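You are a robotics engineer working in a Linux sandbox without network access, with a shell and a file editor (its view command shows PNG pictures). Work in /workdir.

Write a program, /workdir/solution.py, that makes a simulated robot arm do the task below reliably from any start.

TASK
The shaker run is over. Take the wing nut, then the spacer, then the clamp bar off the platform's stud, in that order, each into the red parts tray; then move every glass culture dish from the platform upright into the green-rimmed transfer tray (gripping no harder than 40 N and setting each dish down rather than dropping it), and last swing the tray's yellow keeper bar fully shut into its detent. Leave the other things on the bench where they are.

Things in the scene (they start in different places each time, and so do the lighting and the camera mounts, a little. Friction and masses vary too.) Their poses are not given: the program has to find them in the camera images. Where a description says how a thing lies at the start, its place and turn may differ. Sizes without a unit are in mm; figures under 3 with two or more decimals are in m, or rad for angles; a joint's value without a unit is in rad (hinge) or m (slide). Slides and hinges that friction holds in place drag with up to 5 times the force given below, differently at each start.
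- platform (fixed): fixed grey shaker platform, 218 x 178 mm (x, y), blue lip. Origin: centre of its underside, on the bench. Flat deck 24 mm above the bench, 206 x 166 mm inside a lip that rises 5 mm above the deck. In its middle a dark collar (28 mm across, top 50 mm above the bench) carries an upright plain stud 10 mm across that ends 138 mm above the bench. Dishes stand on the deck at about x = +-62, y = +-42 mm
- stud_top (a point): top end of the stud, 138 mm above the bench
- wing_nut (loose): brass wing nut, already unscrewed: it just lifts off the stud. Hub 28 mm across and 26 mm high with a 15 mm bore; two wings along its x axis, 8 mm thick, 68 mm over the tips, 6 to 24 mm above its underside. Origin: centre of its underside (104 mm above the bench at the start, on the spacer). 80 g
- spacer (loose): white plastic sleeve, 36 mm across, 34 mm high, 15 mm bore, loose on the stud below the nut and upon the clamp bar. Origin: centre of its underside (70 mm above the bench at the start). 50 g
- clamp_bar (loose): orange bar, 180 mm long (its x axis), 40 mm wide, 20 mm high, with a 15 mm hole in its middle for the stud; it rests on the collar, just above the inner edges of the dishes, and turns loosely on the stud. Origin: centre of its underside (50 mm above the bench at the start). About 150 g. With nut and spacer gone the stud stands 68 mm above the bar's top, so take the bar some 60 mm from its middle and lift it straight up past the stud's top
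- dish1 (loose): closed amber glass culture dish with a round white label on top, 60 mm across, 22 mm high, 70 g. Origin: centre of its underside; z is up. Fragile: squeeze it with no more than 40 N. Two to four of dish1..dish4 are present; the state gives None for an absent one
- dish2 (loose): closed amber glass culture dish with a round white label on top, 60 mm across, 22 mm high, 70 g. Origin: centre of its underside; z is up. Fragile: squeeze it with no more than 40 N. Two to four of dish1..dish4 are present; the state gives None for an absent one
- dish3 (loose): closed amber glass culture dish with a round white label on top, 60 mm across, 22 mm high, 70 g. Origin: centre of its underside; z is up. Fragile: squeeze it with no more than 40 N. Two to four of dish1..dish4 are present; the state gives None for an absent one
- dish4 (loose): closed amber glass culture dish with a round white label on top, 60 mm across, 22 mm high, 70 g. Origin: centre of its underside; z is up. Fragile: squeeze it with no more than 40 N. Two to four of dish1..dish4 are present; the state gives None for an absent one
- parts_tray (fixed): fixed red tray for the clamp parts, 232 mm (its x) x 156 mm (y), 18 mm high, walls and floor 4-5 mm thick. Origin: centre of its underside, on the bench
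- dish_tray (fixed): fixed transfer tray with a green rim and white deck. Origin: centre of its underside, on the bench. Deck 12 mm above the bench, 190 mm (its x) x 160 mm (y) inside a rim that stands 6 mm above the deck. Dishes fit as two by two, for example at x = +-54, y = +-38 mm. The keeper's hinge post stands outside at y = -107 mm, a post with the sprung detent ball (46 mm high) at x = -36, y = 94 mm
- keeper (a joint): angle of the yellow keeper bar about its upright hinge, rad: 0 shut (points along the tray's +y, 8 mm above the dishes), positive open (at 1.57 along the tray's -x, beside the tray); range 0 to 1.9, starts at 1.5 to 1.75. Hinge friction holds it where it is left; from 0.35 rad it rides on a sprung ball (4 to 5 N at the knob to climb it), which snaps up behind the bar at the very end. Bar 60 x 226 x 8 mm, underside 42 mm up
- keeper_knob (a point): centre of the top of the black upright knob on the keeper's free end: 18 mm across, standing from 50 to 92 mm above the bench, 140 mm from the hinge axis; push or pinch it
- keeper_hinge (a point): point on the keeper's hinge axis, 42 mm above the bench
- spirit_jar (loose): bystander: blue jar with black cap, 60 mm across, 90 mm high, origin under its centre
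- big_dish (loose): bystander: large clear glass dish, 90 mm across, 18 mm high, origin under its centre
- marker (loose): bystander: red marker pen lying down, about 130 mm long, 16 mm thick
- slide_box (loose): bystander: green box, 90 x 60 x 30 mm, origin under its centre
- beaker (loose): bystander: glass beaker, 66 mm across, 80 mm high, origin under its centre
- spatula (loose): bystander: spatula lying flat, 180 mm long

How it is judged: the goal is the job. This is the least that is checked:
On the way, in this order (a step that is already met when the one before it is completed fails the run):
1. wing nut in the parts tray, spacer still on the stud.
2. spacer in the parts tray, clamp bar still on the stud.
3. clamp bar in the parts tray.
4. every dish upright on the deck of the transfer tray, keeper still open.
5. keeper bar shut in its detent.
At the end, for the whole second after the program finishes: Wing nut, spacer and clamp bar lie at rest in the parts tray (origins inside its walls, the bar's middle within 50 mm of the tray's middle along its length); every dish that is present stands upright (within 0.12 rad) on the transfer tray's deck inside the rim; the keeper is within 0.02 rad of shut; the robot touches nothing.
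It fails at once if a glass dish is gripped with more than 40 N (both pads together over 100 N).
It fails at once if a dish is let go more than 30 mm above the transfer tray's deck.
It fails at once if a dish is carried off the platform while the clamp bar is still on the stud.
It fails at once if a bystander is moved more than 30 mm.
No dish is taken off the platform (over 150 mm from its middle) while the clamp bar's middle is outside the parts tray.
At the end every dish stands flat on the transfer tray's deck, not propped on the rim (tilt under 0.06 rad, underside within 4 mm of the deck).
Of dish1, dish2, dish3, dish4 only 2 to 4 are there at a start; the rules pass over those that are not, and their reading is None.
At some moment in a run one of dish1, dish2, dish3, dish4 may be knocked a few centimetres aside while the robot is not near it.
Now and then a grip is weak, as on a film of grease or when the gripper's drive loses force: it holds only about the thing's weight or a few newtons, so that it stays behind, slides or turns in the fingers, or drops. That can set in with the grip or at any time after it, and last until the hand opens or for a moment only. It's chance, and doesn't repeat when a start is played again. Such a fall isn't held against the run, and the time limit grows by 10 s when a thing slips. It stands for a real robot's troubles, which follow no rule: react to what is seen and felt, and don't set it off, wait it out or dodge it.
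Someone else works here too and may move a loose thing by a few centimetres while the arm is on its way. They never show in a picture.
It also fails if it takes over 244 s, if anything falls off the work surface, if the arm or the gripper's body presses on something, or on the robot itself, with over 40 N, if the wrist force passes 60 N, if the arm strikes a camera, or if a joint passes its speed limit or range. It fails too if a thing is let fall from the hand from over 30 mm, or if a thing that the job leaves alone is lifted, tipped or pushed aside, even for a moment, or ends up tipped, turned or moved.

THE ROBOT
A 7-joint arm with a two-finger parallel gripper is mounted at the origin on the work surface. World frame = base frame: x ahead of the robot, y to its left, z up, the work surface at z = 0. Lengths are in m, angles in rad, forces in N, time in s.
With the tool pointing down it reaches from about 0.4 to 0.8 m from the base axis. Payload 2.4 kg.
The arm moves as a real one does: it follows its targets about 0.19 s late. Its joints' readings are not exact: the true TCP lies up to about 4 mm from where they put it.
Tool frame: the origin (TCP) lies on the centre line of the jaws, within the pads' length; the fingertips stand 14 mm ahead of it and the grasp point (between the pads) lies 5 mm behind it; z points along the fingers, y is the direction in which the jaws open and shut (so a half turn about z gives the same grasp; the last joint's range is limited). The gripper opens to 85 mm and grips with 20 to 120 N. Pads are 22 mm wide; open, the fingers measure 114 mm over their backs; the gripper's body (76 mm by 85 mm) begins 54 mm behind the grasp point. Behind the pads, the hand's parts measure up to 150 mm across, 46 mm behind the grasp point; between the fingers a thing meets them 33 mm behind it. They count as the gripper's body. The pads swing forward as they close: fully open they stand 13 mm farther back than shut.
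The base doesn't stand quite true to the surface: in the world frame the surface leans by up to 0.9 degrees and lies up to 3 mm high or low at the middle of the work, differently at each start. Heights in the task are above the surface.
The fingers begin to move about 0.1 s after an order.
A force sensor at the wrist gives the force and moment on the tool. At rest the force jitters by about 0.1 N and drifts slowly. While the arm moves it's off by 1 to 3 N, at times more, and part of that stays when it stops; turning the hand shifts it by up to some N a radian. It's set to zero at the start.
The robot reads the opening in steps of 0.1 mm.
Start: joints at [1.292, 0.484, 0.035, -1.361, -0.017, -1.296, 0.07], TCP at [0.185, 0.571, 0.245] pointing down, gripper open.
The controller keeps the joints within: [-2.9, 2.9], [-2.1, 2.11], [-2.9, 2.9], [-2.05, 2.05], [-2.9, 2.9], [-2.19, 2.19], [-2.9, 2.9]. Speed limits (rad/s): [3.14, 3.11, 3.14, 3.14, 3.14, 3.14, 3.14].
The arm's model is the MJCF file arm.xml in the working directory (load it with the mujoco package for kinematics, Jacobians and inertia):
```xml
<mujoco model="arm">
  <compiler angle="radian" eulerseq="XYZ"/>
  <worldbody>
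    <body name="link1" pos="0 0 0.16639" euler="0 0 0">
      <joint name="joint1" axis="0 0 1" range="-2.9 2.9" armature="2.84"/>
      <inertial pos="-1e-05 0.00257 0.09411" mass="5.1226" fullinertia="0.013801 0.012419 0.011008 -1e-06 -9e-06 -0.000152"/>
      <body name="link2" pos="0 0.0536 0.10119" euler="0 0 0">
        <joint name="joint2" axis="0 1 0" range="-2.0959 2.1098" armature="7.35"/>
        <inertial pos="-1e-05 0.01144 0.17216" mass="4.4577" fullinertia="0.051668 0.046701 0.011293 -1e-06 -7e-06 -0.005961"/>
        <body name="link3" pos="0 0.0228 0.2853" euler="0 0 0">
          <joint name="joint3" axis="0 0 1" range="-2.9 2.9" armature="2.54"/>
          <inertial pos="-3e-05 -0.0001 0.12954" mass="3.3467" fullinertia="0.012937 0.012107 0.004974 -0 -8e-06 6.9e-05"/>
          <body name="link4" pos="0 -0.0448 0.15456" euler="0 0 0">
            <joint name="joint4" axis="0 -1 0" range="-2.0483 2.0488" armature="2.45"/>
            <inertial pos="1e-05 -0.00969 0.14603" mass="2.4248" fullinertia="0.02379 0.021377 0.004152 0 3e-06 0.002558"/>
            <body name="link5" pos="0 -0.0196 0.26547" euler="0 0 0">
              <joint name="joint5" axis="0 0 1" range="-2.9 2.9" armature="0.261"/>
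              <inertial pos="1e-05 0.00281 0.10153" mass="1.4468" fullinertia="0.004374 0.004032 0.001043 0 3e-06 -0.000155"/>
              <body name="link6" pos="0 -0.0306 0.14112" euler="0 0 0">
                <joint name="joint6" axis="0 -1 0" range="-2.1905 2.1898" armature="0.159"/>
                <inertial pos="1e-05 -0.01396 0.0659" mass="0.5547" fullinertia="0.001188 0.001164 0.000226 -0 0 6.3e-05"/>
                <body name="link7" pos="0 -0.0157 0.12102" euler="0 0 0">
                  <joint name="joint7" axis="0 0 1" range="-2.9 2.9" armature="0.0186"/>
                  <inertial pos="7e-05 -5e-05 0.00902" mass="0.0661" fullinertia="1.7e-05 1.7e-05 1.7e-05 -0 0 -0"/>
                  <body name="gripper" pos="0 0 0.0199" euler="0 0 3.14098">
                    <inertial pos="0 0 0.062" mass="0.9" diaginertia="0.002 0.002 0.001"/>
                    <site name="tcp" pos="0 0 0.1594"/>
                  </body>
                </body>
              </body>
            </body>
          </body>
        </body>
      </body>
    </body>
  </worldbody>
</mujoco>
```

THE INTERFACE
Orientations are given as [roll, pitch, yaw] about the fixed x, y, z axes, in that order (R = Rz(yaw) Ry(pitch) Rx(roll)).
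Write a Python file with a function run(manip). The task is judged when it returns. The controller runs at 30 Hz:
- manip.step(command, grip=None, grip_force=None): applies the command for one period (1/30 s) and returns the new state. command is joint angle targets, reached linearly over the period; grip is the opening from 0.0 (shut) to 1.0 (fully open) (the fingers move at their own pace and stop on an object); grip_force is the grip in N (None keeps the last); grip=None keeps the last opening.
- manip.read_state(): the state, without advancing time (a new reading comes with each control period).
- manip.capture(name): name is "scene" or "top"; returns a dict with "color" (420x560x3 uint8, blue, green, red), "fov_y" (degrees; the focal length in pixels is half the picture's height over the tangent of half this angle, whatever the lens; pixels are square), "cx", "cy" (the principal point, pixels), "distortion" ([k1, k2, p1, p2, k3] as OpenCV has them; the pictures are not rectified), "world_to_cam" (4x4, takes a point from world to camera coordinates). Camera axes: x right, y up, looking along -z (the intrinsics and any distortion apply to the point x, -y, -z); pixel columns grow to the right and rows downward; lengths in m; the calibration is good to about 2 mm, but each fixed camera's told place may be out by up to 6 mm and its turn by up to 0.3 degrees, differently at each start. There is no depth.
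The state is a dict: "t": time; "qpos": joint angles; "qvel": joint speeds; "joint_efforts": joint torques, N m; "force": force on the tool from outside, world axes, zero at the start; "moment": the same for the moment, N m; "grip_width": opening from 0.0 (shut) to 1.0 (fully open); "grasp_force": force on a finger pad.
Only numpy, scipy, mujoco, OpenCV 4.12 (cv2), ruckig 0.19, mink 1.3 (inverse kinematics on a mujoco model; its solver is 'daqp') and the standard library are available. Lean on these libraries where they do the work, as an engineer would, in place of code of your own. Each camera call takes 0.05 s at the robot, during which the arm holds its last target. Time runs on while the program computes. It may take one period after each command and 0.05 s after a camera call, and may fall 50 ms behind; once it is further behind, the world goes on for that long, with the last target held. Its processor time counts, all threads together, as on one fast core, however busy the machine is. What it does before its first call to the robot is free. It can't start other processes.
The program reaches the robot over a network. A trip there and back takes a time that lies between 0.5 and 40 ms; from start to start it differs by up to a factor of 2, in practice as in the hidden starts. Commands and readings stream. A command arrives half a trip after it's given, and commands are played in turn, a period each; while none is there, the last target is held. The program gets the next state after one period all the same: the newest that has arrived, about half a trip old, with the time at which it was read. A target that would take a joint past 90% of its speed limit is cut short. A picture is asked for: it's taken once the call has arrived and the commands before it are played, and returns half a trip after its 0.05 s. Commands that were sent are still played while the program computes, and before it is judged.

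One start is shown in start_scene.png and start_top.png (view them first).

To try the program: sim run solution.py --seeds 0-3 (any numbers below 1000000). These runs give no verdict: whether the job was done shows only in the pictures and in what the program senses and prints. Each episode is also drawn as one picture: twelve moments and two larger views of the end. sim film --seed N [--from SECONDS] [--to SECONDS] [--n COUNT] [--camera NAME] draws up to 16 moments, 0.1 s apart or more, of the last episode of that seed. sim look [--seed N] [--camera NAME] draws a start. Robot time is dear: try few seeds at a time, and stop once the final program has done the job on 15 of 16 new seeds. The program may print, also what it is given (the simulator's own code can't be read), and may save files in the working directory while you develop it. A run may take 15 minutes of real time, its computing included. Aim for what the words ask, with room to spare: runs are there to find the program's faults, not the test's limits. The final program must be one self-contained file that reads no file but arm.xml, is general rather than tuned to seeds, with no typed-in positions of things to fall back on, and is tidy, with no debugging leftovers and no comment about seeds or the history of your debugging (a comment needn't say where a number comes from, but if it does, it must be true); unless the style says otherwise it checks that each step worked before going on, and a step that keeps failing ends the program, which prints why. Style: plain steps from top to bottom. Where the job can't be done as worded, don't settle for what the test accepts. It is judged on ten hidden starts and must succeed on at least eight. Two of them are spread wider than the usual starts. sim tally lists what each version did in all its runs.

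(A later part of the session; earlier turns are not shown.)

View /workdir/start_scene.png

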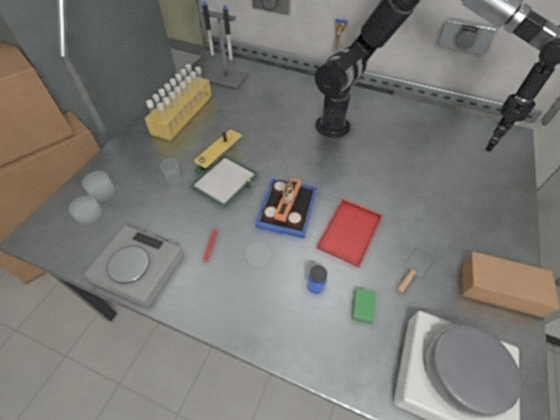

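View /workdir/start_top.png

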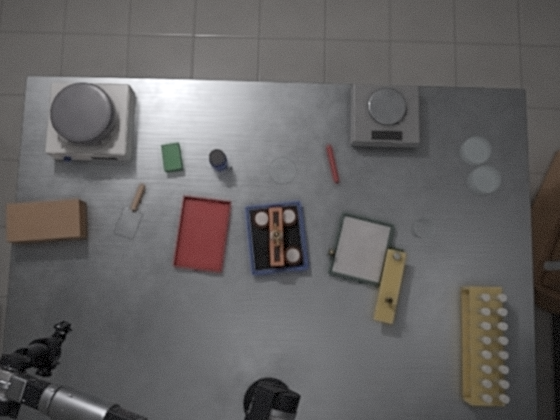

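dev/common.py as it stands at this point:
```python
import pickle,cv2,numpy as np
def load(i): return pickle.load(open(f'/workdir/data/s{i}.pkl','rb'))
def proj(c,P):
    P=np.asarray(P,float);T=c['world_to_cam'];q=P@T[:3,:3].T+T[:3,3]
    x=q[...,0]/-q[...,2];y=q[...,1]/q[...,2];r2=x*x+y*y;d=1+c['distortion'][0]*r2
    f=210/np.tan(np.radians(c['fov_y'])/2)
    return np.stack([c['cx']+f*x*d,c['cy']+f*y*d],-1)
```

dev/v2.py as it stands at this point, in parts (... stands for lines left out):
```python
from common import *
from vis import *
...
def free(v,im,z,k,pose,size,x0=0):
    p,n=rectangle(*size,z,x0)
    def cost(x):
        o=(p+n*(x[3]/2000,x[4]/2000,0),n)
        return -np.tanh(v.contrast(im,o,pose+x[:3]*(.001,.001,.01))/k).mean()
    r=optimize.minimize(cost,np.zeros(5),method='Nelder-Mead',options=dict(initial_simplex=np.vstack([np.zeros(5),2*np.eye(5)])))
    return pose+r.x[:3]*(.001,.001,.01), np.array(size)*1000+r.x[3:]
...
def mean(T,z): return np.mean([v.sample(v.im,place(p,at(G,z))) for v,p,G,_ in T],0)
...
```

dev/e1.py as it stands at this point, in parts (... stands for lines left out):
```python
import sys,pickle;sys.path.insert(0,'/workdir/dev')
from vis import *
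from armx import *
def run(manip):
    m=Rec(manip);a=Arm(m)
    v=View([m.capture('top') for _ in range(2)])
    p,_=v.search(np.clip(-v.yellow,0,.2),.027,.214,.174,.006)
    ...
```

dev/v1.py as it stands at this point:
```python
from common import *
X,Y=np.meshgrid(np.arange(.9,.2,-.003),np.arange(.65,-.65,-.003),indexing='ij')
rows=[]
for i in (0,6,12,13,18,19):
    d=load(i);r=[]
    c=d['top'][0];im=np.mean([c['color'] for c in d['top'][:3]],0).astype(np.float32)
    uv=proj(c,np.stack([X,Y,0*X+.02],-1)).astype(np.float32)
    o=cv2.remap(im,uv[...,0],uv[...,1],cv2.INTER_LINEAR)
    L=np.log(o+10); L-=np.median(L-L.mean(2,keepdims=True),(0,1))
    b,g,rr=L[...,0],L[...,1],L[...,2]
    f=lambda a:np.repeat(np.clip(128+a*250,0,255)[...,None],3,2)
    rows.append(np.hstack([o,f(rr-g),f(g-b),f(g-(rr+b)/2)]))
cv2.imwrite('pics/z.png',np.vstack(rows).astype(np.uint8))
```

```bash
cd /workdir; cat > solution.py <<'E'
"""Unclamp the shaker platform, move its dishes to the transfer tray and shut the keeper.

Things are found in the top camera's picture. The offset between that picture and the hand is
measured by feeling the stud. Every move of a thing starts with a new look and ends with a
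set-down by touch; the next look checks it. The job itself is in run(), at the end.

Lengths are in m, heights are above the bench. A thing's pose is (x, y, yaw). A hand pose is
(x, y, z, yaw, tilt): the jaws open across the yaw direction and tilt is about the jaws' axis.
"""
from dataclasses import dataclass

import cv2
import mink
import mujoco
import numpy as np
import ruckig
from scipy import ndimage, optimize
from scipy.spatial.transform import Rotation

PERIOD = 1 / 30
FULL_OPENING = 0.085
TIP = 0.014                      # shut fingertips ahead of the TCP
FAST, CARRY, CAREFUL, TOUCH = 0.45, 0.30, 0.018, 0.010      # speeds, m/s
TRAVEL_HEIGHT = 0.19
LOOK_POSE = np.array([0.26, 0.0, 0.29, 0.0, 0.0])           # the arm hides nothing from here
TRIES = 5

STUD_TOP, STUD_RADIUS = 0.138, 0.005
PLATFORM_DECK, PARTS_FLOOR, TRAY_DECK = 0.024, 0.0045, 0.012
HINGE, KNOB_RADIUS = (0.0, -0.107), 0.140
DISH_SLOTS = np.array([(0.047, 0.037), (-0.047, 0.037), (0.047, -0.033), (-0.047, -0.033)])
PARTS_ROW = 0.039                # nut and spacer go along one side of their tray, the bar opposite


class Setback(Exception):
    """A step did not work; it may be tried again after a new look."""


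class GiveUp(Exception):
    """The job cannot go on."""


@dataclass(frozen=True)
class Kind:
    name: str
    length: float
    width: float         # across the jaws
    height: float
    grip_height: float   # TCP above the underside
    force: float
    on_stud: float = 0   # height of the underside while on the stud


NUT = Kind("wing nut", 0.068, 0.028, 0.026, 0.020, 40, 0.104)
SPACER = Kind("spacer", 0.036, 0.036, 0.034, 0.034, 40, 0.070)
BAR = Kind("clamp bar", 0.180, 0.040, 0.020, 0.0165, 70, 0.050)
DISH = Kind("dish", 0.060, 0.060, 0.022, 0.0165, 28)


@dataclass(eq=False)
class Thing:
    kind: Kind
    pose: np.ndarray
    z: float             # height of the underside
    on_stud: bool = False

    @property
    def xy(self):
        return self.pose[:2]

    @property
    def top(self):
        return self.z + self.kind.height


# ---------------------------------------------------------------- plane geometry

def turn(angle):
    c, s = np.cos(angle), np.sin(angle)
    return np.array([[c, -s], [s, c]])


def wrap(angle, period):
    return (angle + period / 2) % period - period / 2


def to_world(pose, points):
    out = np.array(points, float)
    out[..., :2] = out[..., :2] @ turn(pose[2]).T + pose[:2]
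    return out


def to_local(pose, xy):
    return (np.asarray(xy)[..., :2] - pose[:2]) @ turn(pose[2])


def inside(pose, xy, half_x, half_y):
    return (np.abs(to_local(pose, xy)) < (half_x, half_y)).all(-1)


def distance(a, b):
    return np.linalg.norm(np.asarray(a)[..., :2] - np.asarray(b)[..., :2], axis=-1)


def at_height(xy, z):
    xy = np.asarray(xy, float)[..., :2]
    return np.concatenate([xy, np.full(xy.shape[:-1] + (1,), z)], -1)


def lattice(xs, ys):
    return np.stack(np.meshgrid(xs, ys, indexing="ij"), -1)


def rectangle(length, width, z, middle=0.0):
    """Points on a level rectangle's outline, and their outward normals."""
    points, normals = [], []
    for side in (-1, 1):
        for x in np.linspace(0.002 - length / 2, length / 2 - 0.002, int(length / 0.004)):
            points.append((middle + x, side * width / 2, z))
            normals.append((0, side, 0))
        for y in np.linspace(0.002 - width / 2, width / 2 - 0.002, int(width / 0.004)):
            points.append((middle + side * length / 2, y, z))
            normals.append((side, 0, 0))
    return np.array(points), np.array(normals, float)


def circle(radius, z, count=32):
    """Points on a level circle, and their outward normals."""
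    angles = np.arange(count) * 2 * np.pi / count
    normals = np.stack([np.cos(angles), np.sin(angles), 0 * angles], 1)
    return normals * radius + (0, 0, z), normals


def slab(length, width, z, middle=0.0):
    """Points that fill a level rectangle."""
    xs = middle + np.linspace(-length / 2, length / 2, int(length / 0.006) + 2)
    ys = np.linspace(-width / 2, width / 2, int(width / 0.006) + 2)
    return at_height(lattice(xs, ys), z).reshape(-1, 3)


def post(xy, radius, top):
    """Points on an upright cylinder."""
    rings = [circle(radius, z, 8 + int(radius / 0.002))[0] for z in np.arange(top, 0.02, -0.012)]
    return np.vstack(rings) + (*xy[:2], 0)


# ---------------------------------------------------------------- pictures

CELL = 0.003
GRID = lattice(np.arange(0.24, 0.95, CELL), np.arange(-0.68, 0.68, CELL))


class View:
    """One camera's picture, white-balanced on the grey bench and sampled at world points."""

    def __init__(self, manip, camera, frames=2):
        shots = [manip.capture(camera) for _ in range(frames)]
        shot = shots[0]
        self.world_to_cam = np.asarray(shot["world_to_cam"])
        self.distortion = shot["distortion"]
        self.centre = np.array([shot["cx"], shot["cy"]])
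        self.focal = shot["color"].shape[0] / 2 / np.tan(np.radians(shot["fov_y"]) / 2)
        colour = np.mean([s["color"] for s in shots], 0, dtype=np.float32)
        bench = self.sample(colour, at_height(GRID[::4, ::4], 0)).reshape(-1, 3) + 1
        self.colour = colour / np.median(bench / bench.mean(1, keepdims=True), 0)
        b, g, r = cv2.split(self.colour)
        self.light = 0.114 * b + 0.587 * g + 0.299 * r
        # Colour differences place edges; divided by the brightness they ignore shadows.
        self.r_g, self.g_b = r - g, g - b
        brightness = cv2.GaussianBlur(self.light, (0, 0), 1.2) + 10
        self.red, self.yellow = self.r_g / brightness, self.g_b / brightness

    def sample(self, image, points):
        cam = points @ self.world_to_cam[:3, :3].T + self.world_to_cam[:3, 3]
        ideal = cam[..., :2] / cam[..., 2:] * (-1, 1)
        r2 = (ideal ** 2).sum(-1, keepdims=True)
        k1, k2, _, _, k3 = self.distortion
        pixels = self.centre + self.focal * ideal * (1 + r2 * (k1 + r2 * (k2 + r2 * k3)))
        rows = pixels.astype(np.float32).reshape(-1, pixels.shape[-2], 2)
        values = cv2.remap(image, rows, None, cv2.INTER_LINEAR, borderMode=cv2.BORDER_REPLICATE)
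        return values.reshape(pixels.shape[:-1] + image.shape[2:])

    def plan(self, image, z):
        """The image as seen from straight above at height z, on GRID."""
        return self.sample(image, at_height(GRID, z))

    def contrast(self, image, outline, pose, gap=0.003):
        """Just inside an outline minus just outside it, point by point."""
        points, normals = outline
        pair = np.stack([points - gap * normals, points + gap * normals])
        inner, outer = self.sample(image, to_world(pose, pair))
        return inner - outer

    def fit(self, pose, *edges):
        """The nearby pose that best lays outlines on edges, each (image, outline, step size)."""
        unit = np.array([0.001, 0.001, 0.01])

        def cost(shift):
            return -sum(np.tanh(self.contrast(image, outline, pose + shift * unit) / step).mean()
                        for image, outline, step in edges)

        options = dict(initial_simplex=np.vstack([np.zeros(3), 2 * np.eye(3)]),
                       xatol=0.1, fatol=1e-3, maxfev=150)
        best = optimize.minimize(cost, np.zeros(3), method="Nelder-Mead", options=options)
        return pose + best.x * unit


def search(plan, length, width, rim=None, allowed=True, step=5):
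    """Pose and score of the rectangle (or only its rim) that stands out most in a plan."""
    reach = int((np.hypot(length, width) / 2 + 0.02) / CELL)
    cells = lattice(*[np.arange(-reach, reach + 1) * CELL] * 2)
    best = None, -np.inf
    for yaw in np.radians(np.arange(-90, 90, step)):
        beyond = (np.abs(cells @ turn(yaw)) - (length / 2, width / 2)).max(-1)
        on = beyond < 0 if rim is None else np.abs(beyond) < rim
        off = ~on & (np.abs(beyond) < 0.018)
        score = cv2.filter2D(plan, -1, np.float32(on / on.sum() - off / off.sum())) * allowed
        cell = np.unravel_index(score.argmax(), score.shape)
        if score[cell] > best[1]:
            best = np.append(GRID[cell], yaw), score[cell]
    return best


def fit_platform(view, pose):
    """Fit the dark mat's edge and the blue lip's outside, at the sizes they show in pictures."""
    return view.fit(pose, (view.light, rectangle(0.194, 0.153, 0.025), -60),
                    (view.g_b, rectangle(0.226, 0.186, 0.020), -40))


class Bench:
    """What the cameras show: the fixtures, found once, and loose things, found at each look."""

    def __init__(self, manip):
        self.manip = manip
        self.look()
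        top = self.first = self.top

        pose, score = search(top.plan(np.clip(-top.yellow, 0, 0.2), 0.027), 0.214, 0.174, rim=0.006)
        if score < 0.04:
            raise GiveUp("the platform is not in the picture")
        self.platform = fit_platform(top, pose)

        pose, score = search(top.plan(np.clip(top.red, 0, 0.4), 0.015), 0.232, 0.156)
        if score < 0.12:
            raise GiveUp("the parts tray is not in the picture")
        self.parts_tray = top.fit(pose, (top.r_g, rectangle(0.232, 0.156, 0.012), 80))

        green = np.clip(np.minimum(-top.red, 0.02 + 3 * top.yellow), 0, 0.06)
        pose, score = search(top.plan(green, 0.018), 0.198, 0.168, rim=0.005,
                             allowed=distance(GRID, self.platform) > 0.15)
        if score < 0.005:
            raise GiveUp("the transfer tray is not in the picture")
        self.dish_tray = top.fit(pose, (top.light, rectangle(0.183, 0.152, 0.015), 80))
        # The tray is the same after a half turn but for its keeper, which starts open.
        flipped = self.dish_tray + (0, 0, np.pi)
        self.dish_tray = max(self.dish_tray, flipped, key=lambda tray: self.match_keeper(tray)[1])
        self.keeper = self.keeper_angle()

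        # The two cameras are out by different amounts; this lays the second one on the first.
        shifts = lattice(*[np.arange(-0.03, 0.031, 0.003)] * 2).reshape(-1, 2)
        lip = rectangle(0.212, 0.172, 0.027)[0]
        blue = self.scene.sample(-self.scene.yellow, to_world(self.platform, lip)
                                 + at_height(shifts, 0)[:, None]).mean(1)
        rough = self.platform + np.append(shifts[blue.argmax()], 0)
        self.scene_shift = (fit_platform(self.scene, rough) - self.platform)[:2]

        self.jar = self.find_jar()

    def look(self):
        self.top, self.scene = View(self.manip, "top"), View(self.manip, "scene")

    def floor(self, xy):
        """Height of the fixed surface at a place."""
        if inside(self.platform, xy, 0.109, 0.089):
            return PLATFORM_DECK
        if inside(self.parts_tray, xy, 0.116, 0.078):
            return PARTS_FLOOR
        return TRAY_DECK if inside(self.dish_tray, xy, 0.099, 0.084) else 0.0

    def settle(self, xy, z_assumed, z):
        """Where a point found at an assumed height is, given its true height."""
        camera = np.linalg.inv(self.top.world_to_cam)[:3, 3]
        return camera[:2] + (xy - camera[:2]) * (camera[2] - z) / (camera[2] - z_assumed)

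    def change(self, z):
        """How much each cell of the plan differs from the first look."""
        return np.abs(self.top.plan(self.top.colour - self.first.colour, z)).max(-1)

    def keeper_pose(self, tray, angle):
        return np.append(to_world(tray, HINGE), tray[2] + np.pi / 2 + angle)

    def match_keeper(self, tray):
        bar = rectangle(0.226, 0.060, 0.048, middle=0.094)
        angles = np.arange(-0.1, 2.0, 0.02)
        scores = [self.top.contrast(self.top.yellow, bar, self.keeper_pose(tray, a), 0.005).mean()
                  for a in angles]
        return angles[np.argmax(scores)], max(scores)

    def keeper_angle(self):
        angle, score = self.match_keeper(self.dish_tray)
        if score < 0.05:
            raise GiveUp("the keeper is not in the picture")
        bar = rectangle(0.227, 0.061, 0.048, middle=0.094)
        pose = self.top.fit(self.keeper_pose(self.dish_tray, angle), (self.top.g_b, bar, 80))
        return pose[2] - self.dish_tray[2] - np.pi / 2

    def find_jar(self):
        """The jar is the one tall bystander that may stand beside the platform."""
        plan = self.top.plan(self.top.light, 0.09)
        cap = 1 - ndimage.uniform_filter(plan, 11) / (ndimage.uniform_filter(plan, 31) + 1)
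        blue = ndimage.uniform_filter(self.top.plan(-self.top.yellow, 0.07), 21)
        score = np.clip(cap, 0, 1) * blue * ~inside(self.platform, GRID, 0.125, 0.105)
        return GRID[np.unravel_index(score.argmax(), score.shape)]

    def find_dishes(self):
        """A dish shows as a round white label that is brighter than the glass all around it."""
        top = self.top
        light = np.log(top.plan(top.light, 0.035) + 10)
        steps = []
        for normal in circle(1, 0, 16)[1][:, :2]:
            inner, outer = (np.roll(light, -np.round(r * normal / CELL).astype(int), (0, 1))
                            for r in (0.017, 0.027))
            steps.append(np.minimum(inner, light) - outer)
        score = np.sort(steps, 0)[3:8].mean(0)
        candidates = (score > 0.12) & (score == ndimage.maximum_filter(score, 21))
        candidates &= inside(self.platform, GRID, 0.109, 0.089) | (
            ndimage.uniform_filter(self.change(0.035), 19) > 12)
        dishes = []
        for xy in GRID[candidates]:
            z = self.floor(xy)
            label = z + DISH.height
            pose = np.append(self.settle(xy, 0.035, label), 0)
            pose = top.fit(pose, (top.light, circle(0.0225, label), 80))
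            glass = top.sample(top.red, to_world(pose, circle(0.027, label)[0]))
            paper = top.sample(top.red, to_world(pose, circle(0.010, label)[0]))
            if np.median(glass) > 0.04 and abs(np.median(paper)) < 0.08:
                dishes.append(Thing(DISH, pose, z))
        return dishes

    def hue_at_stud(self, z):
        ring = to_world(self.platform, circle(0.011, z)[0])
        return [np.median(self.top.sample(image, ring)) for image in (self.top.red, self.top.yellow)]

    def wing_angle(self):
        """Direction of the wings of the nut on the stud, from both cameras."""
        angles = np.radians(np.arange(0, 180, 4))
        radii = np.r_[np.arange(-0.031, -0.018, 0.002), np.arange(0.019, 0.032, 0.002)]
        spokes = radii[:, None] * np.stack([np.cos(angles), np.sin(angles)], 1)[:, None]
        score = 0
        for view, shift in ((self.top, 0), (self.scene, self.scene_shift)):
            points = at_height(spokes + self.platform[:2] + shift, 0.125)
            score += view.sample(view.yellow - 0.5 * np.abs(view.red), points).mean(1)
        return angles[score.argmax()]

    def find_nut(self):
        top = self.top
        red, yellow = self.hue_at_stud(0.130)
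        if yellow > 0.08 and yellow > 0.8 * red:
            return Thing(NUT, np.append(self.platform[:2], self.wing_angle()), NUT.on_stud, True)
        brass = top.plan(np.clip(top.yellow - 0.25 * np.abs(top.red), 0, 0.3), 0.03)
        new = ndimage.uniform_filter(self.change(0.03), 7) > 12
        pose, score = search(brass, 0.060, 0.016, step=10,
                             allowed=new & (distance(GRID, self.platform) > 0.025))
        return self.lying(NUT, pose, 0.03) if score > 0.03 else None

    def find_spacer(self):
        top = self.top
        red, yellow = self.hue_at_stud(0.104)
        if red < 0.15:
            return Thing(SPACER, self.platform.copy(), SPACER.on_stud, True)
        white = top.plan(np.exp(-(top.red ** 2 + top.yellow ** 2) / 0.15 ** 2) * top.light, 0.035)
        score = ndimage.gaussian_filter(white * np.clip(self.change(0.035) / 30, 0, 1), 3)
        for dish in self.find_dishes():
            score[distance(GRID, dish.xy) < 0.034] = 0
        cell = np.unravel_index(score.argmax(), score.shape)
        if score[cell] < 40:
            return None
        return self.lying(SPACER, np.append(GRID[cell], 0), 0.035)

    def find_bar(self):
        top = self.top
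        orange = top.plan(np.clip(np.minimum(top.red, 2.5 * top.yellow), 0, 0.4), 0.05)
        new = ndimage.uniform_filter(self.change(0.05), 11) > 12
        pose, score = search(orange, 0.180, 0.040,
                             allowed=new | (distance(GRID, self.platform) < 0.015))
        if score < 0.05:
            return None
        if distance(self.settle(pose[:2], 0.05, 0.07), self.platform) < 0.012:
            bar = Thing(BAR, np.append(self.platform[:2], pose[2]), BAR.on_stud, True)
        else:
            bar = self.lying(BAR, pose, 0.05)
        outline = rectangle(0.180, 0.040, bar.top)
        bar.pose = top.fit(bar.pose, (top.g_b, outline, 40), (top.colour[..., 2].copy(), outline, 120))
        return bar

    def lying(self, kind, pose, z_assumed):
        z = self.floor(pose[:2])
        return Thing(kind, np.append(self.settle(pose[:2], z_assumed, z + kind.height), pose[2]), z)

    def find(self, kind):
        return {NUT: self.find_nut, SPACER: self.find_spacer, BAR: self.find_bar}[kind]()

    def any_moved(self, things):
        """Has one of these shifted since the last look? The scene camera sees under the hand."""
        now = View(self.manip, "scene", frames=1)
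        cells = lattice(*[np.arange(-36, 37) * 0.002] * 2)
        for thing in things:
            points = at_height(cells + thing.xy + self.scene_shift, thing.top)
            before = self.scene.sample(self.scene.light, points)[22:-22, 22:-22]
            match = cv2.matchTemplate(now.sample(now.light, points), before, cv2.TM_CCOEFF_NORMED)
            if match.max() > max(0.65, match[21:24, 21:24].max() + 0.12):
                return True
        return False

    def obstacles(self, things):
        """Points on the fixtures, the jar and the given things."""
        keeper = self.keeper_pose(self.dish_tray, self.keeper)
        clouds = [
            to_world(self.platform, rectangle(0.212, 0.172, 0.029)[0]),
            post(self.platform, STUD_RADIUS, STUD_TOP), post(self.platform, 0.014, 0.050),
            to_world(self.parts_tray, rectangle(0.227, 0.151, 0.018)[0]),
            to_world(self.dish_tray, rectangle(0.194, 0.164, 0.018)[0]),
            post(to_world(self.dish_tray, (-0.036, 0.094)), 0.008, 0.046),
            to_world(keeper, slab(0.226, 0.060, 0.050, middle=0.094)), post(keeper, 0.012, 0.060),
            post(to_world(keeper, (KNOB_RADIUS, 0)), 0.009, 0.092),
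            post(self.jar, 0.034, 0.090), post(self.jar, 0.015, 0.090)]
        for thing in things:
            kind = thing.kind
            points = [circle(r * kind.width / 2, thing.top)[0] for r in (0.3, 0.65, 1)]
            if kind.length > kind.width:
                points.append(slab(kind.length, kind.width if kind is BAR else 0.008, thing.top))
            clouds.append(to_world(thing.pose, np.vstack(points)))
        return np.vstack(clouds)


# ---------------------------------------------------------------- room for the hand

def attitude(pose):
    return Rotation.from_euler("xyz", [np.pi, pose[4], pose[3]]).as_matrix()


def tip_reach(opening):
    """Fingertips ahead of the TCP; the pads swing back as they open."""
    return TIP - 0.013 * (opening / FULL_OPENING) ** 2.6


def hand_boxes(*openings):
    """The hand in its own frame, as boxes (half x, least |y|, most |y|, front z) with no back."""
    boxes = [(0.020, 0, 0.045, -0.038), (0.038, 0, 0.043, -0.059), (0.020, 0, 0.075, -0.045)]
    for opening in openings:
        pad, tip = opening / 2, tip_reach(opening)
        boxes += [(0.011, pad, pad + 0.0145, tip), (0.016, pad, pad + 0.025, tip - 0.036)]
    return np.array(boxes)


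def gap(sideways, below):
    """Signed distance to a solid. Heights are known better than places, so they count triple."""
    parts = np.stack([*sideways, 3 * below])
    return (np.linalg.norm(np.maximum(parts, 0), axis=0) + np.minimum(parts.max(0), 0)).min()


def clearance(points, pose, boxes, load=None):
    """Least room between points and the hand at a pose, with its load (kind, offset along x)."""
    points = points[distance(points, pose) < (0.19 if load and load[0] is BAR else 0.13)] - pose[:3]
    if not len(points):
        return np.inf
    x, y, z = (points @ attitude(pose)).T
    half_x, near, far, front = boxes.T[..., None]
    room = gap((np.abs(x) - half_x, np.maximum(near - np.abs(y), np.abs(y) - far)), z - front)
    if load:
        kind, offset = load
        x, y = (points[:, :2] @ turn(pose[3]) - (offset, 0)).T
        sideways = ((np.abs(x) - kind.length / 2, np.abs(y) - kind.width / 2)
                    if kind.length > kind.width else (np.hypot(x, y) - kind.width / 2,))
        room = min(room, gap(sideways, -kind.grip_height - points[:, 2]))
    return room


def reachable(pose):
    wrist = pose[:3] - 0.30 * attitude(pose)[:, 2]
    return 0.385 < np.hypot(*wrist[:2]) < 0.80


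def easy_yaw(xy, yaw, period=np.pi):
    """The equivalent yaw that keeps the last joint nearest its middle."""
    bearing = np.arctan2(xy[1], xy[0])
    return bearing + wrap(yaw - bearing, period)


def roomiest(options, room, enough):
    """The first option with enough room, else the one with most; and its room."""
    best = None, -np.inf
    for option in options:
        value = room(option)
        if value >= enough:
            return option, value
        if value > best[1]:
            best = option, value
    return best


def plan_grasp(thing, points):
    """Hand pose and opening for taking a thing, and the thing's offset along the hand's x."""
    kind = thing.kind
    if kind.length > kind.width:
        yaws = [thing.pose[2]]
    else:
        yaws = np.radians(np.arange(0, 180, 7.5))
    if kind is not BAR:
        offsets = [0]
    elif thing.on_stud:
        offsets = [0.057, -0.057]
    else:
        offsets = [0, 0.02, -0.02, 0.04, -0.04, 0.06, -0.06]
    options = []
    for tilt in (0, 0.2, -0.2, 0.35, -0.35):
        for slack in (0.020, 0.012):
            for yaw in sorted((easy_yaw(thing.xy, y) for y in yaws), key=abs):
                for offset in offsets:
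                    xy = thing.xy - turn(yaw) @ (offset, 0)
                    pose = np.array([*xy, thing.z + kind.grip_height, yaw, tilt])
                    if reachable(pose):
                        options.append((pose, kind.width + slack, offset))
    if thing.on_stud and kind is not BAR:
        points = points[distance(points, thing.xy) > 2 * STUD_RADIUS]
    grasp, room = roomiest(
        options, lambda o: clearance(points, o[0], hand_boxes(o[1], kind.width)), 0.008)
    if room < -0.004:
        raise Setback(f"there is no room to take the {kind.name}")
    return grasp


def plan_release(spots, yaws, z, tilt, load, points):
    """Hand pose that sets the load down on the first of the spots that has room."""
    kind, offset = load
    options = []
    for spot in spots:
        for yaw in yaws:
            xy = spot - turn(yaw) @ (offset, 0)
            yaw = easy_yaw(xy, yaw, 2 * np.pi)
            pose = np.array([*xy, z + kind.grip_height, yaw, tilt])
            options.append(pose)
    boxes = hand_boxes(kind.width + 0.012, kind.width)

    def room(pose):
        usable = reachable(pose) and abs(pose[3] - np.arctan2(pose[1], pose[0])) < 2.5
        return clearance(points, pose, boxes, load) if usable else -np.inf

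    return roomiest(options, room, 0.007)[0]


def plan_carry(start, goal, load, points):
    """The lowest level route with room to spare, so that a thing that slips cannot fall far."""
    kind = load[0]
    share = np.linspace(0, 1, 31)[:, None]
    along = goal[:2] - start[:2]
    sideways = np.append(turn(np.pi / 2) @ along / (np.linalg.norm(along) + 0.01), (0, 0, 0))
    boxes = hand_boxes(kind.width)
    lowest = max(start[2], 0.05 + kind.grip_height)
    for z in np.arange(lowest, TRAVEL_HEIGHT, 0.02):
        for bow in (0, 0.04, -0.04, 0.08, -0.08):
            route = start + share * (goal - start) + bow * np.sin(np.pi * share) * sideways
            route[:, 2] = z
            if all((bow == 0 or reachable(pose)) and clearance(points, pose, boxes, load) > 0.012
                   for pose in route[2:-1]):
                return route
    route = start + share * (goal - start)
    route[:, 2] = TRAVEL_HEIGHT
    return route


# ---------------------------------------------------------------- the arm

class Correction:
    """Hand coordinates minus picture coordinates: per axis, a plane through the measurements."""
    SPREAD = np.array([[0.010, 0.006, 0.006], [0.010, 0.006, 0.006], [0.006, 0.012, 0.012]])

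    def __init__(self, middle):
        self.middle = middle
        self.information = np.array([np.diag(s ** -2.0) for s in self.SPREAD])
        self.evidence = np.zeros((3, 3))

    def add(self, xy, axis, value, error):
        terms = np.append(1, xy[:2] - self.middle)
        self.information[axis] += np.outer(terms, terms) / error ** 2
        self.evidence[axis] += terms * value / error ** 2

    def __call__(self, xy):
        planes = np.linalg.solve(self.information, self.evidence[..., None])[..., 0]
        return np.append(planes @ np.append(1, xy[:2] - self.middle), (0, 0))


class Arm:
    """Smooth guarded moves of the hand. Goals are in picture coordinates."""

    def __init__(self, manip):
        self.manip = manip
        self.model = mujoco.MjModel.from_xml_path("arm.xml")
        self.data = mujoco.MjData(self.model)
        self.ik = mink.Configuration(self.model)
        self.hand_task = mink.FrameTask("tcp", "site", position_cost=1.0, orientation_cost=0.5)
        self.elbow_task = mink.PostureTask(self.model, cost=[0, 0, 0.003, 0, 0, 0, 0])
        self.limits = [mink.ConfigurationLimit(self.model, min_distance_from_limits=0.04)]
        self.state = manip.read_state()
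        self.ik.update(self.state["qpos"])
        self.elbow = self.state["qpos"][2]
        position = self.position()
        frame = self.data.site_xmat[0].reshape(3, 3)
        self.target = np.array([*position, np.arctan2(frame[1, 0], frame[0, 0]), 0])
        self.opening, self.grip_force = FULL_OPENING, 40
        self.correction = Correction(np.zeros(2))

    def position(self):
        """The TCP as the joints' readings put it."""
        self.data.qpos[:] = self.state["qpos"]
        mujoco.mj_kinematics(self.model, self.data)
        return self.data.site_xpos[0].copy()

    @property
    def pose(self):
        return self.target - self.correction(self.target)

    @property
    def width(self):
        return self.state["grip_width"] * FULL_OPENING

    @property
    def force(self):
        return np.asarray(self.state["force"])

    def step(self):
        # With the elbow swung out the hand comes nearer to the base.
        self.elbow = max(-0.6, self.elbow - 0.012)
        self.elbow_task.set_target(np.array([0, 0, self.elbow, 0, 0, 0, 0]))
        self.hand_task.set_target(mink.SE3.from_rotation_and_translation(
            mink.SO3.from_matrix(attitude(self.target)), self.target[:3]))
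        for _ in range(2):
            speeds = mink.solve_ik(self.ik, [self.hand_task, self.elbow_task], PERIOD, "daqp",
                                   damping=1e-8, limits=self.limits)
            self.ik.integrate_inplace(speeds, PERIOD)
        self.state = self.manip.step(self.ik.q, self.opening / FULL_OPENING, self.grip_force)

    def wait(self, seconds):
        """Hold still; returns the force felt at the end."""
        forces = []
        for _ in range(round(seconds / PERIOD)):
            self.step()
            forces.append(self.force)
        return np.mean(forces[-4:], 0)

    def move(self, poses, speed=FAST, until=None):
        """Go through one pose or several. Returns True if `until` stopped the move."""
        path = np.array([self.target] + [p + self.correction(p) for p in np.atleast_2d(poses)])
        lengths = np.linalg.norm(np.diff(path, axis=0) * (1, 1, 1, 0.3, 0.4), axis=1)
        marks = np.append(0, np.cumsum(lengths + 1e-9))
        wanted, profile = ruckig.InputParameter(1), ruckig.Trajectory(1)
        wanted.target_position = [marks[-1]]
        wanted.max_velocity, wanted.max_acceleration, wanted.max_jerk = [speed], [1.2], [8.0]
        ruckig.Ruckig(1).calculate(wanted, profile)
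        # The arm runs late, so a watched move is watched for a little longer.
        for t in np.arange(PERIOD, profile.duration + PERIOD + (0.2 if until else 0), PERIOD):
            along = profile.at_time(min(t, profile.duration))[0][0]
            self.target = np.array([np.interp(along, marks, column) for column in path.T])
            self.step()
            if until and until():
                return True
        return False

    def move_to_height(self, z, speed=FAST, until=None):
        pose = self.pose
        pose[2] = z
        return self.move(pose, speed, until)

    def yield_to_contact(self):
        """Take the target back to where the hand has come to a stop."""
        self.target[:3] = self.position()
        self.wait(0.3)

    def lower_until_touch(self, z, speed, free_force):
        """Go down to z at most; returns the height (hand coordinates) of a touch, or None."""
        if not self.move_to_height(z, speed, lambda: self.force[2] - free_force[2] > 3.5):
            return None
        height = self.position()[2]
        self.yield_to_contact()
        return height

    def set_opening(self, opening):
        self.opening = opening
        for _ in range(30):
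            self.step()
            if abs(self.width - opening) < 0.001:
                break

    def close_until(self, speed, felt):
        """Narrow the jaws steadily; returns False if they shut without `felt` coming true."""
        self.opening = self.width
        while self.opening > 0:
            self.opening = max(0.0, self.opening - speed * PERIOD)
            self.step()
            if felt():
                return True
        return False

    def go_and_look(self, bench):
        if self.pose[2] < TRAVEL_HEIGHT - 0.005:
            self.move_to_height(TRAVEL_HEIGHT)
        if np.abs(self.pose - LOOK_POSE).max() > 0.02:
            self.move(LOOK_POSE - self.correction(LOOK_POSE))
            self.wait(0.25)
        bench.look()


# ---------------------------------------------------------------- feeling the stud

def feel_sideways(arm, thickness):
    """Close slowly on something fixed; returns the shift that centres the jaws on it."""
    across = turn(arm.target[3]) @ (0, 1)
    opening = arm.opening
    free_force = arm.wait(0.5)

    def push():
        return (arm.force - free_force)[:2] @ across

    arm.grip_force = 20
    if not arm.close_until(0.025, lambda: abs(push()) > 2 or arm.state["grasp_force"] > 3):
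        arm.set_opening(opening)
        raise Setback("the fingers did not find the stud")
    shift = np.clip(push() / 1.5, -1, 1) * max(0, arm.width - thickness) / 2 * across
    shift += arm.position()[:2] - arm.target[:2]
    arm.set_opening(opening)
    return shift


def feel_stud(arm, bench, wings):
    """Measure where the hand finds the stud, against where the picture has it."""
    stud = bench.platform[:2]
    xy = stud + bench.scene_shift / 2
    yaw = easy_yaw(xy, wings)
    arm.opening = 0.075
    arm.move([*xy, TRAVEL_HEIGHT - 0.02, yaw, 0])

    # Across the nut's hub, which gives way until its bore meets the stud.
    if arm.lower_until_touch(0.127, 1.5 * CAREFUL, arm.wait(0.4)) is not None:
        raise Setback("the hand met something beside the nut")
    xy = xy + feel_sideways(arm, NUT.width - 0.005)

    # Down on the stud's top.
    arm.move([*xy, STUD_TOP + TIP + 0.014, yaw, 0])
    arm.set_opening(0)
    z = arm.lower_until_touch(STUD_TOP + TIP - 0.014, TOUCH, arm.wait(0.2))
    if z is None:
        raise Setback("the fingertips did not find the stud's top")

    # Both ways across the stub that stands above the nut.
    arm.move([*xy, z + 0.004, yaw, 0])
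    for heading, opening in ((easy_yaw(xy, yaw + np.pi / 2), 0.044), (yaw, 0.026)):
        arm.opening = opening
        arm.move([*xy, z + 0.004, heading, 0])
        arm.move([*xy, z - 0.006, heading, 0], 2 * CAREFUL)
        xy = xy + feel_sideways(arm, 2 * STUD_RADIUS)
        arm.move([*xy, z + 0.004, heading, 0])

    arm.correction = Correction(stud)
    for axis, value in enumerate([*(xy - stud), z - TIP - STUD_TOP]):
        arm.correction.add(stud, axis, value, 0.0007)


# ---------------------------------------------------------------- moving one thing

def take(arm, bench, thing, others):
    """Grip a thing and lift it clear. Returns the load: its kind and offset in the hand."""
    kind = thing.kind
    points = bench.obstacles(others)
    pose, opening, offset = plan_grasp(thing, points)
    arm.opening = opening
    arm.move([*pose[:2], TRAVEL_HEIGHT, *pose[3:]])
    arm.wait(0.2)
    nearby = [t for t in [thing, *others] if not t.on_stud and distance(t.xy, pose) < 0.11]
    if not thing.on_stud and bench.any_moved(nearby):
        raise Setback(f"something moved while the hand went for the {kind.name}")

    arm.move_to_height(thing.top + tip_reach(opening) + 0.006, 0.2)
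    free_force = arm.wait(0.35)
    touch = arm.lower_until_touch(pose[2], CAREFUL, free_force)
    if touch is not None:
        if arm.pose[2] > pose[2] + 0.006:
            raise Setback(f"the fingers landed on something by the {kind.name}")
        arm.move_to_height(arm.pose[2] + 0.004)

    arm.grip_force = kind.force
    arm.close_until(0.04, lambda: arm.state["grasp_force"] > 3)
    arm.opening = 0
    arm.wait(0.45)
    held = arm.width
    if not 0.7 * kind.width - 0.004 < held < kind.width + 0.006:
        arm.set_opening(opening)
        raise Setback(f"the jaws shut to {held * 1000:.0f} mm on the {kind.name}")
    if arm.state["grasp_force"] < kind.force / 2:
        arm.set_opening(opening)
        raise Setback(f"the grip on the {kind.name} is weak")

    def trouble():
        return arm.width < held - 0.008 or free_force[2] - arm.force[2] > 12

    clear = STUD_TOP + 0.012 if thing.on_stud else thing.z + 0.035
    if arm.move_to_height(clear + kind.grip_height, 0.07, trouble):
        arm.yield_to_contact()
        if arm.width > kind.width / 2:
            arm.lower_until_touch(pose[2], 1.5 * CAREFUL, free_force)
        arm.set_opening(opening)
        raise Setback(f"the {kind.name} slipped or caught on the way up")
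    return kind, offset


def carry(arm, goal, load, points):
    """Bring the load above a release pose."""
    def lost():
        return arm.width < 0.004

    route = plan_carry(arm.pose, goal, load, points)
    if arm.move(route[0], CARRY) or arm.move(route, CARRY, lost):
        arm.wait(0.4)
        raise Setback(f"the {load[0].name} slipped out on the way")


def set_down(arm, goal, kind):
    """Lower the load until it touches. Returns by how much that was early."""
    arm.move_to_height(goal[2] + 0.027, 0.15)
    free_force = arm.wait(0.35)
    touch = arm.lower_until_touch(goal[2] + 0.008, CAREFUL, free_force)
    if touch is None:
        touch = arm.lower_until_touch(goal[2] - 0.014, TOUCH, free_force)
    if arm.width < 0.004:
        raise Setback(f"the {kind.name} slipped out above its place")
    if touch is None:
        raise GiveUp(f"nothing was felt under the {kind.name}")
    early = touch - goal[2] - arm.correction(goal)[2]
    if abs(early) < 0.009:
        arm.correction.add(goal, 2, touch - goal[2], 0.002)
    return early


def let_go(arm):
    arm.set_opening(min(arm.width + 0.014, FULL_OPENING))
    arm.move_to_height(arm.pose[2] + 0.025, 0.1)


# ---------------------------------------------------------------- the steps of the job

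def attempts(what, count=TRIES):
    """Number the tries of a step; running out of them ends the job."""
    yield from range(count)
    raise GiveUp(f"could not {what} in {count} tries")


def calibrate(arm, bench):
    for _ in attempts("feel where the stud is", 3):
        try:
            return feel_stud(arm, bench, bench.wing_angle())
        except Setback as setback:
            print(setback)
            arm.go_and_look(bench)


def in_parts_tray(bench, part):
    margin = (0.040, 0.060) if part.kind is BAR else (0.105, 0.067)
    return inside(bench.parts_tray, part.xy, *margin)


def part_spots(bench, kind):
    """Places for a part in its tray, best first."""
    if kind is BAR:
        spots = [(x, y) for y in np.arange(-0.026, 0.03, 0.008) for x in (0, 0.008, -0.008)]
    else:
        spots = [(x, y) for y in (PARTS_ROW, PARTS_ROW - 0.01, 0)
                 for x in (-0.06, 0.06, -0.005, 0.075, -0.075, 0.03, -0.03)]
    return to_world(bench.parts_tray, spots)


def stow_part(arm, bench, kind, parts):
    """Move one part into the parts tray; `parts` holds where each was last seen."""
    for _ in attempts(f"get the {kind.name} into the parts tray", TRIES + 1):
        try:
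            part = bench.find(kind)
            if part is None:
                raise Setback(f"the {kind.name} is not in the picture")
            parts[kind] = part
            if in_parts_tray(bench, part):
                return
            others = [p for p in parts.values() if p is not part] + bench.find_dishes()
            load = take(arm, bench, part, others)
            points = bench.obstacles(others)
            turns = (0, 2) if kind is not SPACER else (0, 2, 1, 3)
            yaws = sorted((bench.parts_tray[2] + n * np.pi / 2 for n in turns),
                          key=lambda yaw: abs(wrap(yaw - arm.pose[3], 2 * np.pi)))
            goal = plan_release(part_spots(bench, kind), yaws, PARTS_FLOOR, arm.pose[4], load, points)
            carry(arm, goal, load, points)
            set_down(arm, goal, kind)
            let_go(arm)
        except Setback as setback:
            print(setback)
        arm.go_and_look(bench)


def on_tray_deck(bench, dish):
    return inside(bench.dish_tray, dish.xy, 0.0635, 0.0485)


def free_slots(bench, dishes):
    slots = to_world(bench.dish_tray, DISH_SLOTS)
    return [s for s in slots if all(distance(s, d.xy) > 0.0635 for d in dishes)]


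def transfer_dishes(arm, bench, parts):
    """Move dishes until all of them stand on the transfer tray's deck."""
    count = len(bench.find_dishes())
    for _ in attempts("get every dish into the transfer tray", count + TRIES + 2):
        aimed = None
        try:
            dishes = bench.find_dishes()
            count = max(count, len(dishes))
            waiting = [d for d in dishes if not on_tray_deck(bench, d)]
            if not waiting:
                if len(dishes) == count:
                    return
                raise Setback("a dish is missing from the picture")
            dish = min(waiting, key=lambda d: distance(d.xy, bench.dish_tray))
            others = [d for d in dishes if d is not dish]
            slots = free_slots(bench, others)
            others += parts.values()
            load = take(arm, bench, dish, others)
            points = bench.obstacles(others)
            yaws = sorted((bench.dish_tray[2] + a for a in np.radians(np.arange(0, 360, 15))),
                          key=lambda yaw: (round(abs(np.cos(yaw - bench.dish_tray[2])), 2),
                                           abs(wrap(yaw - arm.pose[3], 2 * np.pi))))
            goal = plan_release(slots, yaws, TRAY_DECK, arm.pose[4], load, points)
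            carry(arm, goal, load, points)
            set_down(arm, goal, DISH)
            let_go(arm)
            aimed = goal[:2] + arm.correction(goal)[:2]
        except Setback as setback:
            print(setback)
        arm.go_and_look(bench)
        if aimed is not None:
            for dish in bench.find_dishes():
                if distance(dish.xy, goal) < 0.009:
                    for axis in (0, 1):
                        arm.correction.add(goal, axis, aimed[axis] - dish.xy[axis], 0.0015)


def push_keeper(arm, bench):
    """Hold the knob loosely between the pads and swing it round until the bar meets its stop."""
    start = bench.keeper_pose(bench.dish_tray, bench.keeper)
    flip = easy_yaw(start, start[2] - bench.keeper / 2) - (start[2] - bench.keeper / 2)
    lean = 0.15 * np.cos(flip)           # towards the hinge, which eases the reach near the base

    def arc(first, last):
        bars = [bench.keeper_pose(bench.dish_tray, a) for a in np.linspace(first, last, 30)]
        return np.array([[*to_world(b, (KNOB_RADIUS, 0)), 0.078, b[2] + flip, lean] for b in bars])

    above = arc(bench.keeper, 0)[0]
    above[2] = TRAVEL_HEIGHT
    arm.opening, arm.grip_force = 0.045, 60
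    arm.move(above)
    arm.move_to_height(0.115, 0.2)
    if arm.lower_until_touch(0.078, 1.3 * CAREFUL, arm.wait(0.35)) is not None:
        raise Setback("the fingers landed on the keeper's knob")
    arm.set_opening(0.023)
    free_force = arm.wait(0.2)

    def resists(limit):
        return lambda: np.linalg.norm((arm.force - free_force)[:2]) > limit

    near = min(bench.keeper, 0.12)
    if not arm.move(arc(bench.keeper, near), 0.09, resists(30)):
        arm.move(arc(near, -0.14), 0.022, resists(20))
    arm.wait(0.2)
    arm.yield_to_contact()
    arm.set_opening(0.040)
    arm.move_to_height(0.12, 0.1)


def shut_keeper(arm, bench):
    for _ in attempts("shut the keeper", 4):
        bench.keeper = bench.keeper_angle()
        if bench.keeper < 0.02:
            return
        try:
            push_keeper(arm, bench)
        except Setback as setback:
            print(setback)
        arm.go_and_look(bench)


def run(manip):
    arm = Arm(manip)
    try:
        arm.move(LOOK_POSE)
        arm.wait(0.3)
        bench = Bench(manip)
        calibrate(arm, bench)

        parts = {}
        stow_part(arm, bench, NUT, parts)
        stow_part(arm, bench, SPACER, parts)
        stow_part(arm, bench, BAR, parts)
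        transfer_dishes(arm, bench, parts)
        shut_keeper(arm, bench)
        print("done")
    except GiveUp as reason:
        print(f"stopped: {reason}")
E
cat > dev/off.py <<'E'
import sys;sys.path.insert(0,'/workdir');sys.path.insert(0,'/workdir/dev')
from common import load
from solution import *
import time
np.set_printoptions(precision=3,suppress=True,linewidth=200)
class M:
    def __init__(s,d): s.d=d;s.i=0
    def capture(s,n): s.i+=1;return s.d[n][s.i%6]
if __name__=='__main__':
  tiles=[]
  for i in range(20):
    t=time.time();b=Bench(M(load(i)));t1=time.time()-t
    w=b.wing_angle();bar=b.find_bar();D=b.find_dishes()
    print(i,'%.2f %.2f'%(t1,time.time()-t-t1),b.dish_tray,'k%.2f'%b.keeper,b.scene_shift*1000,b.jar,np.array(b.hue_at_stud(.13)),bar.on_stud,to_local(b.platform,bar.xy)*1000,'%.3f'%(bar.pose[2]-b.platform[2]),len(D))
    G=lattice(np.arange(.2,-.14,-.001),np.arange(.15,-.15,-.001))+b.platform[:2]
    im=(b.top.sample(b.top.colour,at_height(G,.125))*1.4).clip(0,255).astype('u1')
    px=lambda p:(int(150-(p[1]-b.platform[1])*1000),int(200-(p[0]-b.platform[0])*1000))
    for s in(1,-1): cv2.line(im,px(b.platform[:2]+s*turn(w)@(.04,0)),px(b.platform[:2]+s*turn(w)@(.06,0)),(0,255,0),1)
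    cv2.circle(im,px(b.settle(b.jar,.09,.125)),30,(0,255,255))
    for d in D: cv2.circle(im,px(b.settle(d.xy,.046,.125)),29,(0,255,255))
    tiles.append(im)
  cv2.imwrite('pics/z.png',np.vstack([np.hstack(tiles[r*5:r*5+5]) for r in range(4)]))
E
python dev/off.py
```

View /workdir/pics/z.png

```text
0 0.65 0.30 [ 0.558 -0.271 -0.148] k1.70 [ 10.161 -13.398] [0.756 0.205] [0.176 0.164] True [-0.516 -0.113] -0.024 4
1 0.65 0.30 [ 0.64  -0.207 -0.009] k1.52 [-17.485  -2.162] [0.732 0.226] [0.144 0.188] True [-0.952  0.178] 0.013 3
2 0.68 0.30 [ 0.571 -0.332 -0.123] k1.67 [-9.876  4.243] [0.768 0.166] [0.153 0.183] True [-0.025 -0.843] 0.046 3
3 0.66 0.29 [ 0.559 -0.304 -0.121] k1.65 [2.882 5.884] [0.705 0.166] [0.132 0.185] True [-0.313  0.882] 0.039 2
4 0.67 0.31 [ 0.588 -0.194 -0.121] k1.69 [-11.348  -5.348] [0.714 0.133] [0.139 0.214] False [-0.353  2.76 ] 0.108 3
5 0.68 0.30 [ 0.59  -0.215 -0.208] k1.68 [-0.657 -5.215] [0.702 0.133] [0.123 0.198] True [-0.437  0.035] -0.014 2
6 0.65 0.29 [ 0.436 -0.232 -0.245] k1.75 [3.482 2.257] [0.777 0.214] [0.116 0.157] True [ 0.132 -1.2  ] -0.076 3
7 0.68 0.32 [ 0.558 -0.32  -0.174] k1.62 [-12.887   4.458] [0.78  0.175] [0.133 0.172] True [-0.776 -1.132] 0.066 4
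8 0.66 0.29 [ 0.559 -0.152 -0.248] k1.71 [-9.04   2.601] [0.804 0.151] [0.179 0.186] True [-0.933  0.114] 0.038 3
9 0.61 0.28 [ 0.46  -0.282 -0.208] k1.56 [8.117 1.299] [0.765 0.13 ] [0.152 0.197] True [-0.325 -1.542] 0.025 4
10 0.64 0.30 [ 0.496 -0.289 -0.05 ] k1.57 [ 8.732 -2.809] [0.774 0.193] [0.151 0.182] True [-0.827 -1.728] 0.003 4
11 0.68 0.29 [ 0.578 -0.245 -0.077] k1.69 [0.285 2.321] [0.762 0.163] [0.16  0.193] True [-0.477 -0.81 ] 0.062 2
12 0.68 0.29 [ 0.518 -0.328 -0.237] k1.58 [-1.654 -5.878] [0.753 0.172] [0.198 0.169] True [-1.966 -0.048] 0.096 4
13 0.66 0.28 [ 0.665 -0.227 -0.227] k1.61 [-13.727  -5.384] [0.759 0.172] [0.156 0.137] True [-0.044  0.286] -0.082 4
14 0.64 0.30 [ 0.453 -0.202 -0.052] k1.68 [3.728 0.465] [0.711 0.115] [0.163 0.181] True [-0.947 -0.772] 0.027 4
15 0.65 0.28 [ 0.574 -0.275 -0.083] k1.74 [ 6.07 -3.78] [0.756 0.133] [0.138 0.138] True [ 1.456 -2.051] -0.067 3
16 0.61 0.30 [ 0.458 -0.24  -0.209] k1.68 [ 9.953 11.637] [0.78  0.106] [0.174 0.163] True [-0.645 -0.774] -0.070 4
17 0.63 0.29 [ 0.478 -0.286 -0.226] k1.75 [ 8.851 -8.081] [0.75  0.148] [0.148 0.176] True [-0.463 -0.183] 0.027 4
18 0.62 0.27 [ 0.532 -0.188  0.016] k1.72 [-4.828 -3.037] [0.708 0.19 ] [0.175 0.185] True [-1.798 -0.328] 0.035 4
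19 0.58 0.28 [ 0.577 -0.315 -0.132] k1.65 [-13.992  -4.559] [0.69  0.145] [0.155 0.159] True [-0.878 -1.924] -0.006 2
```

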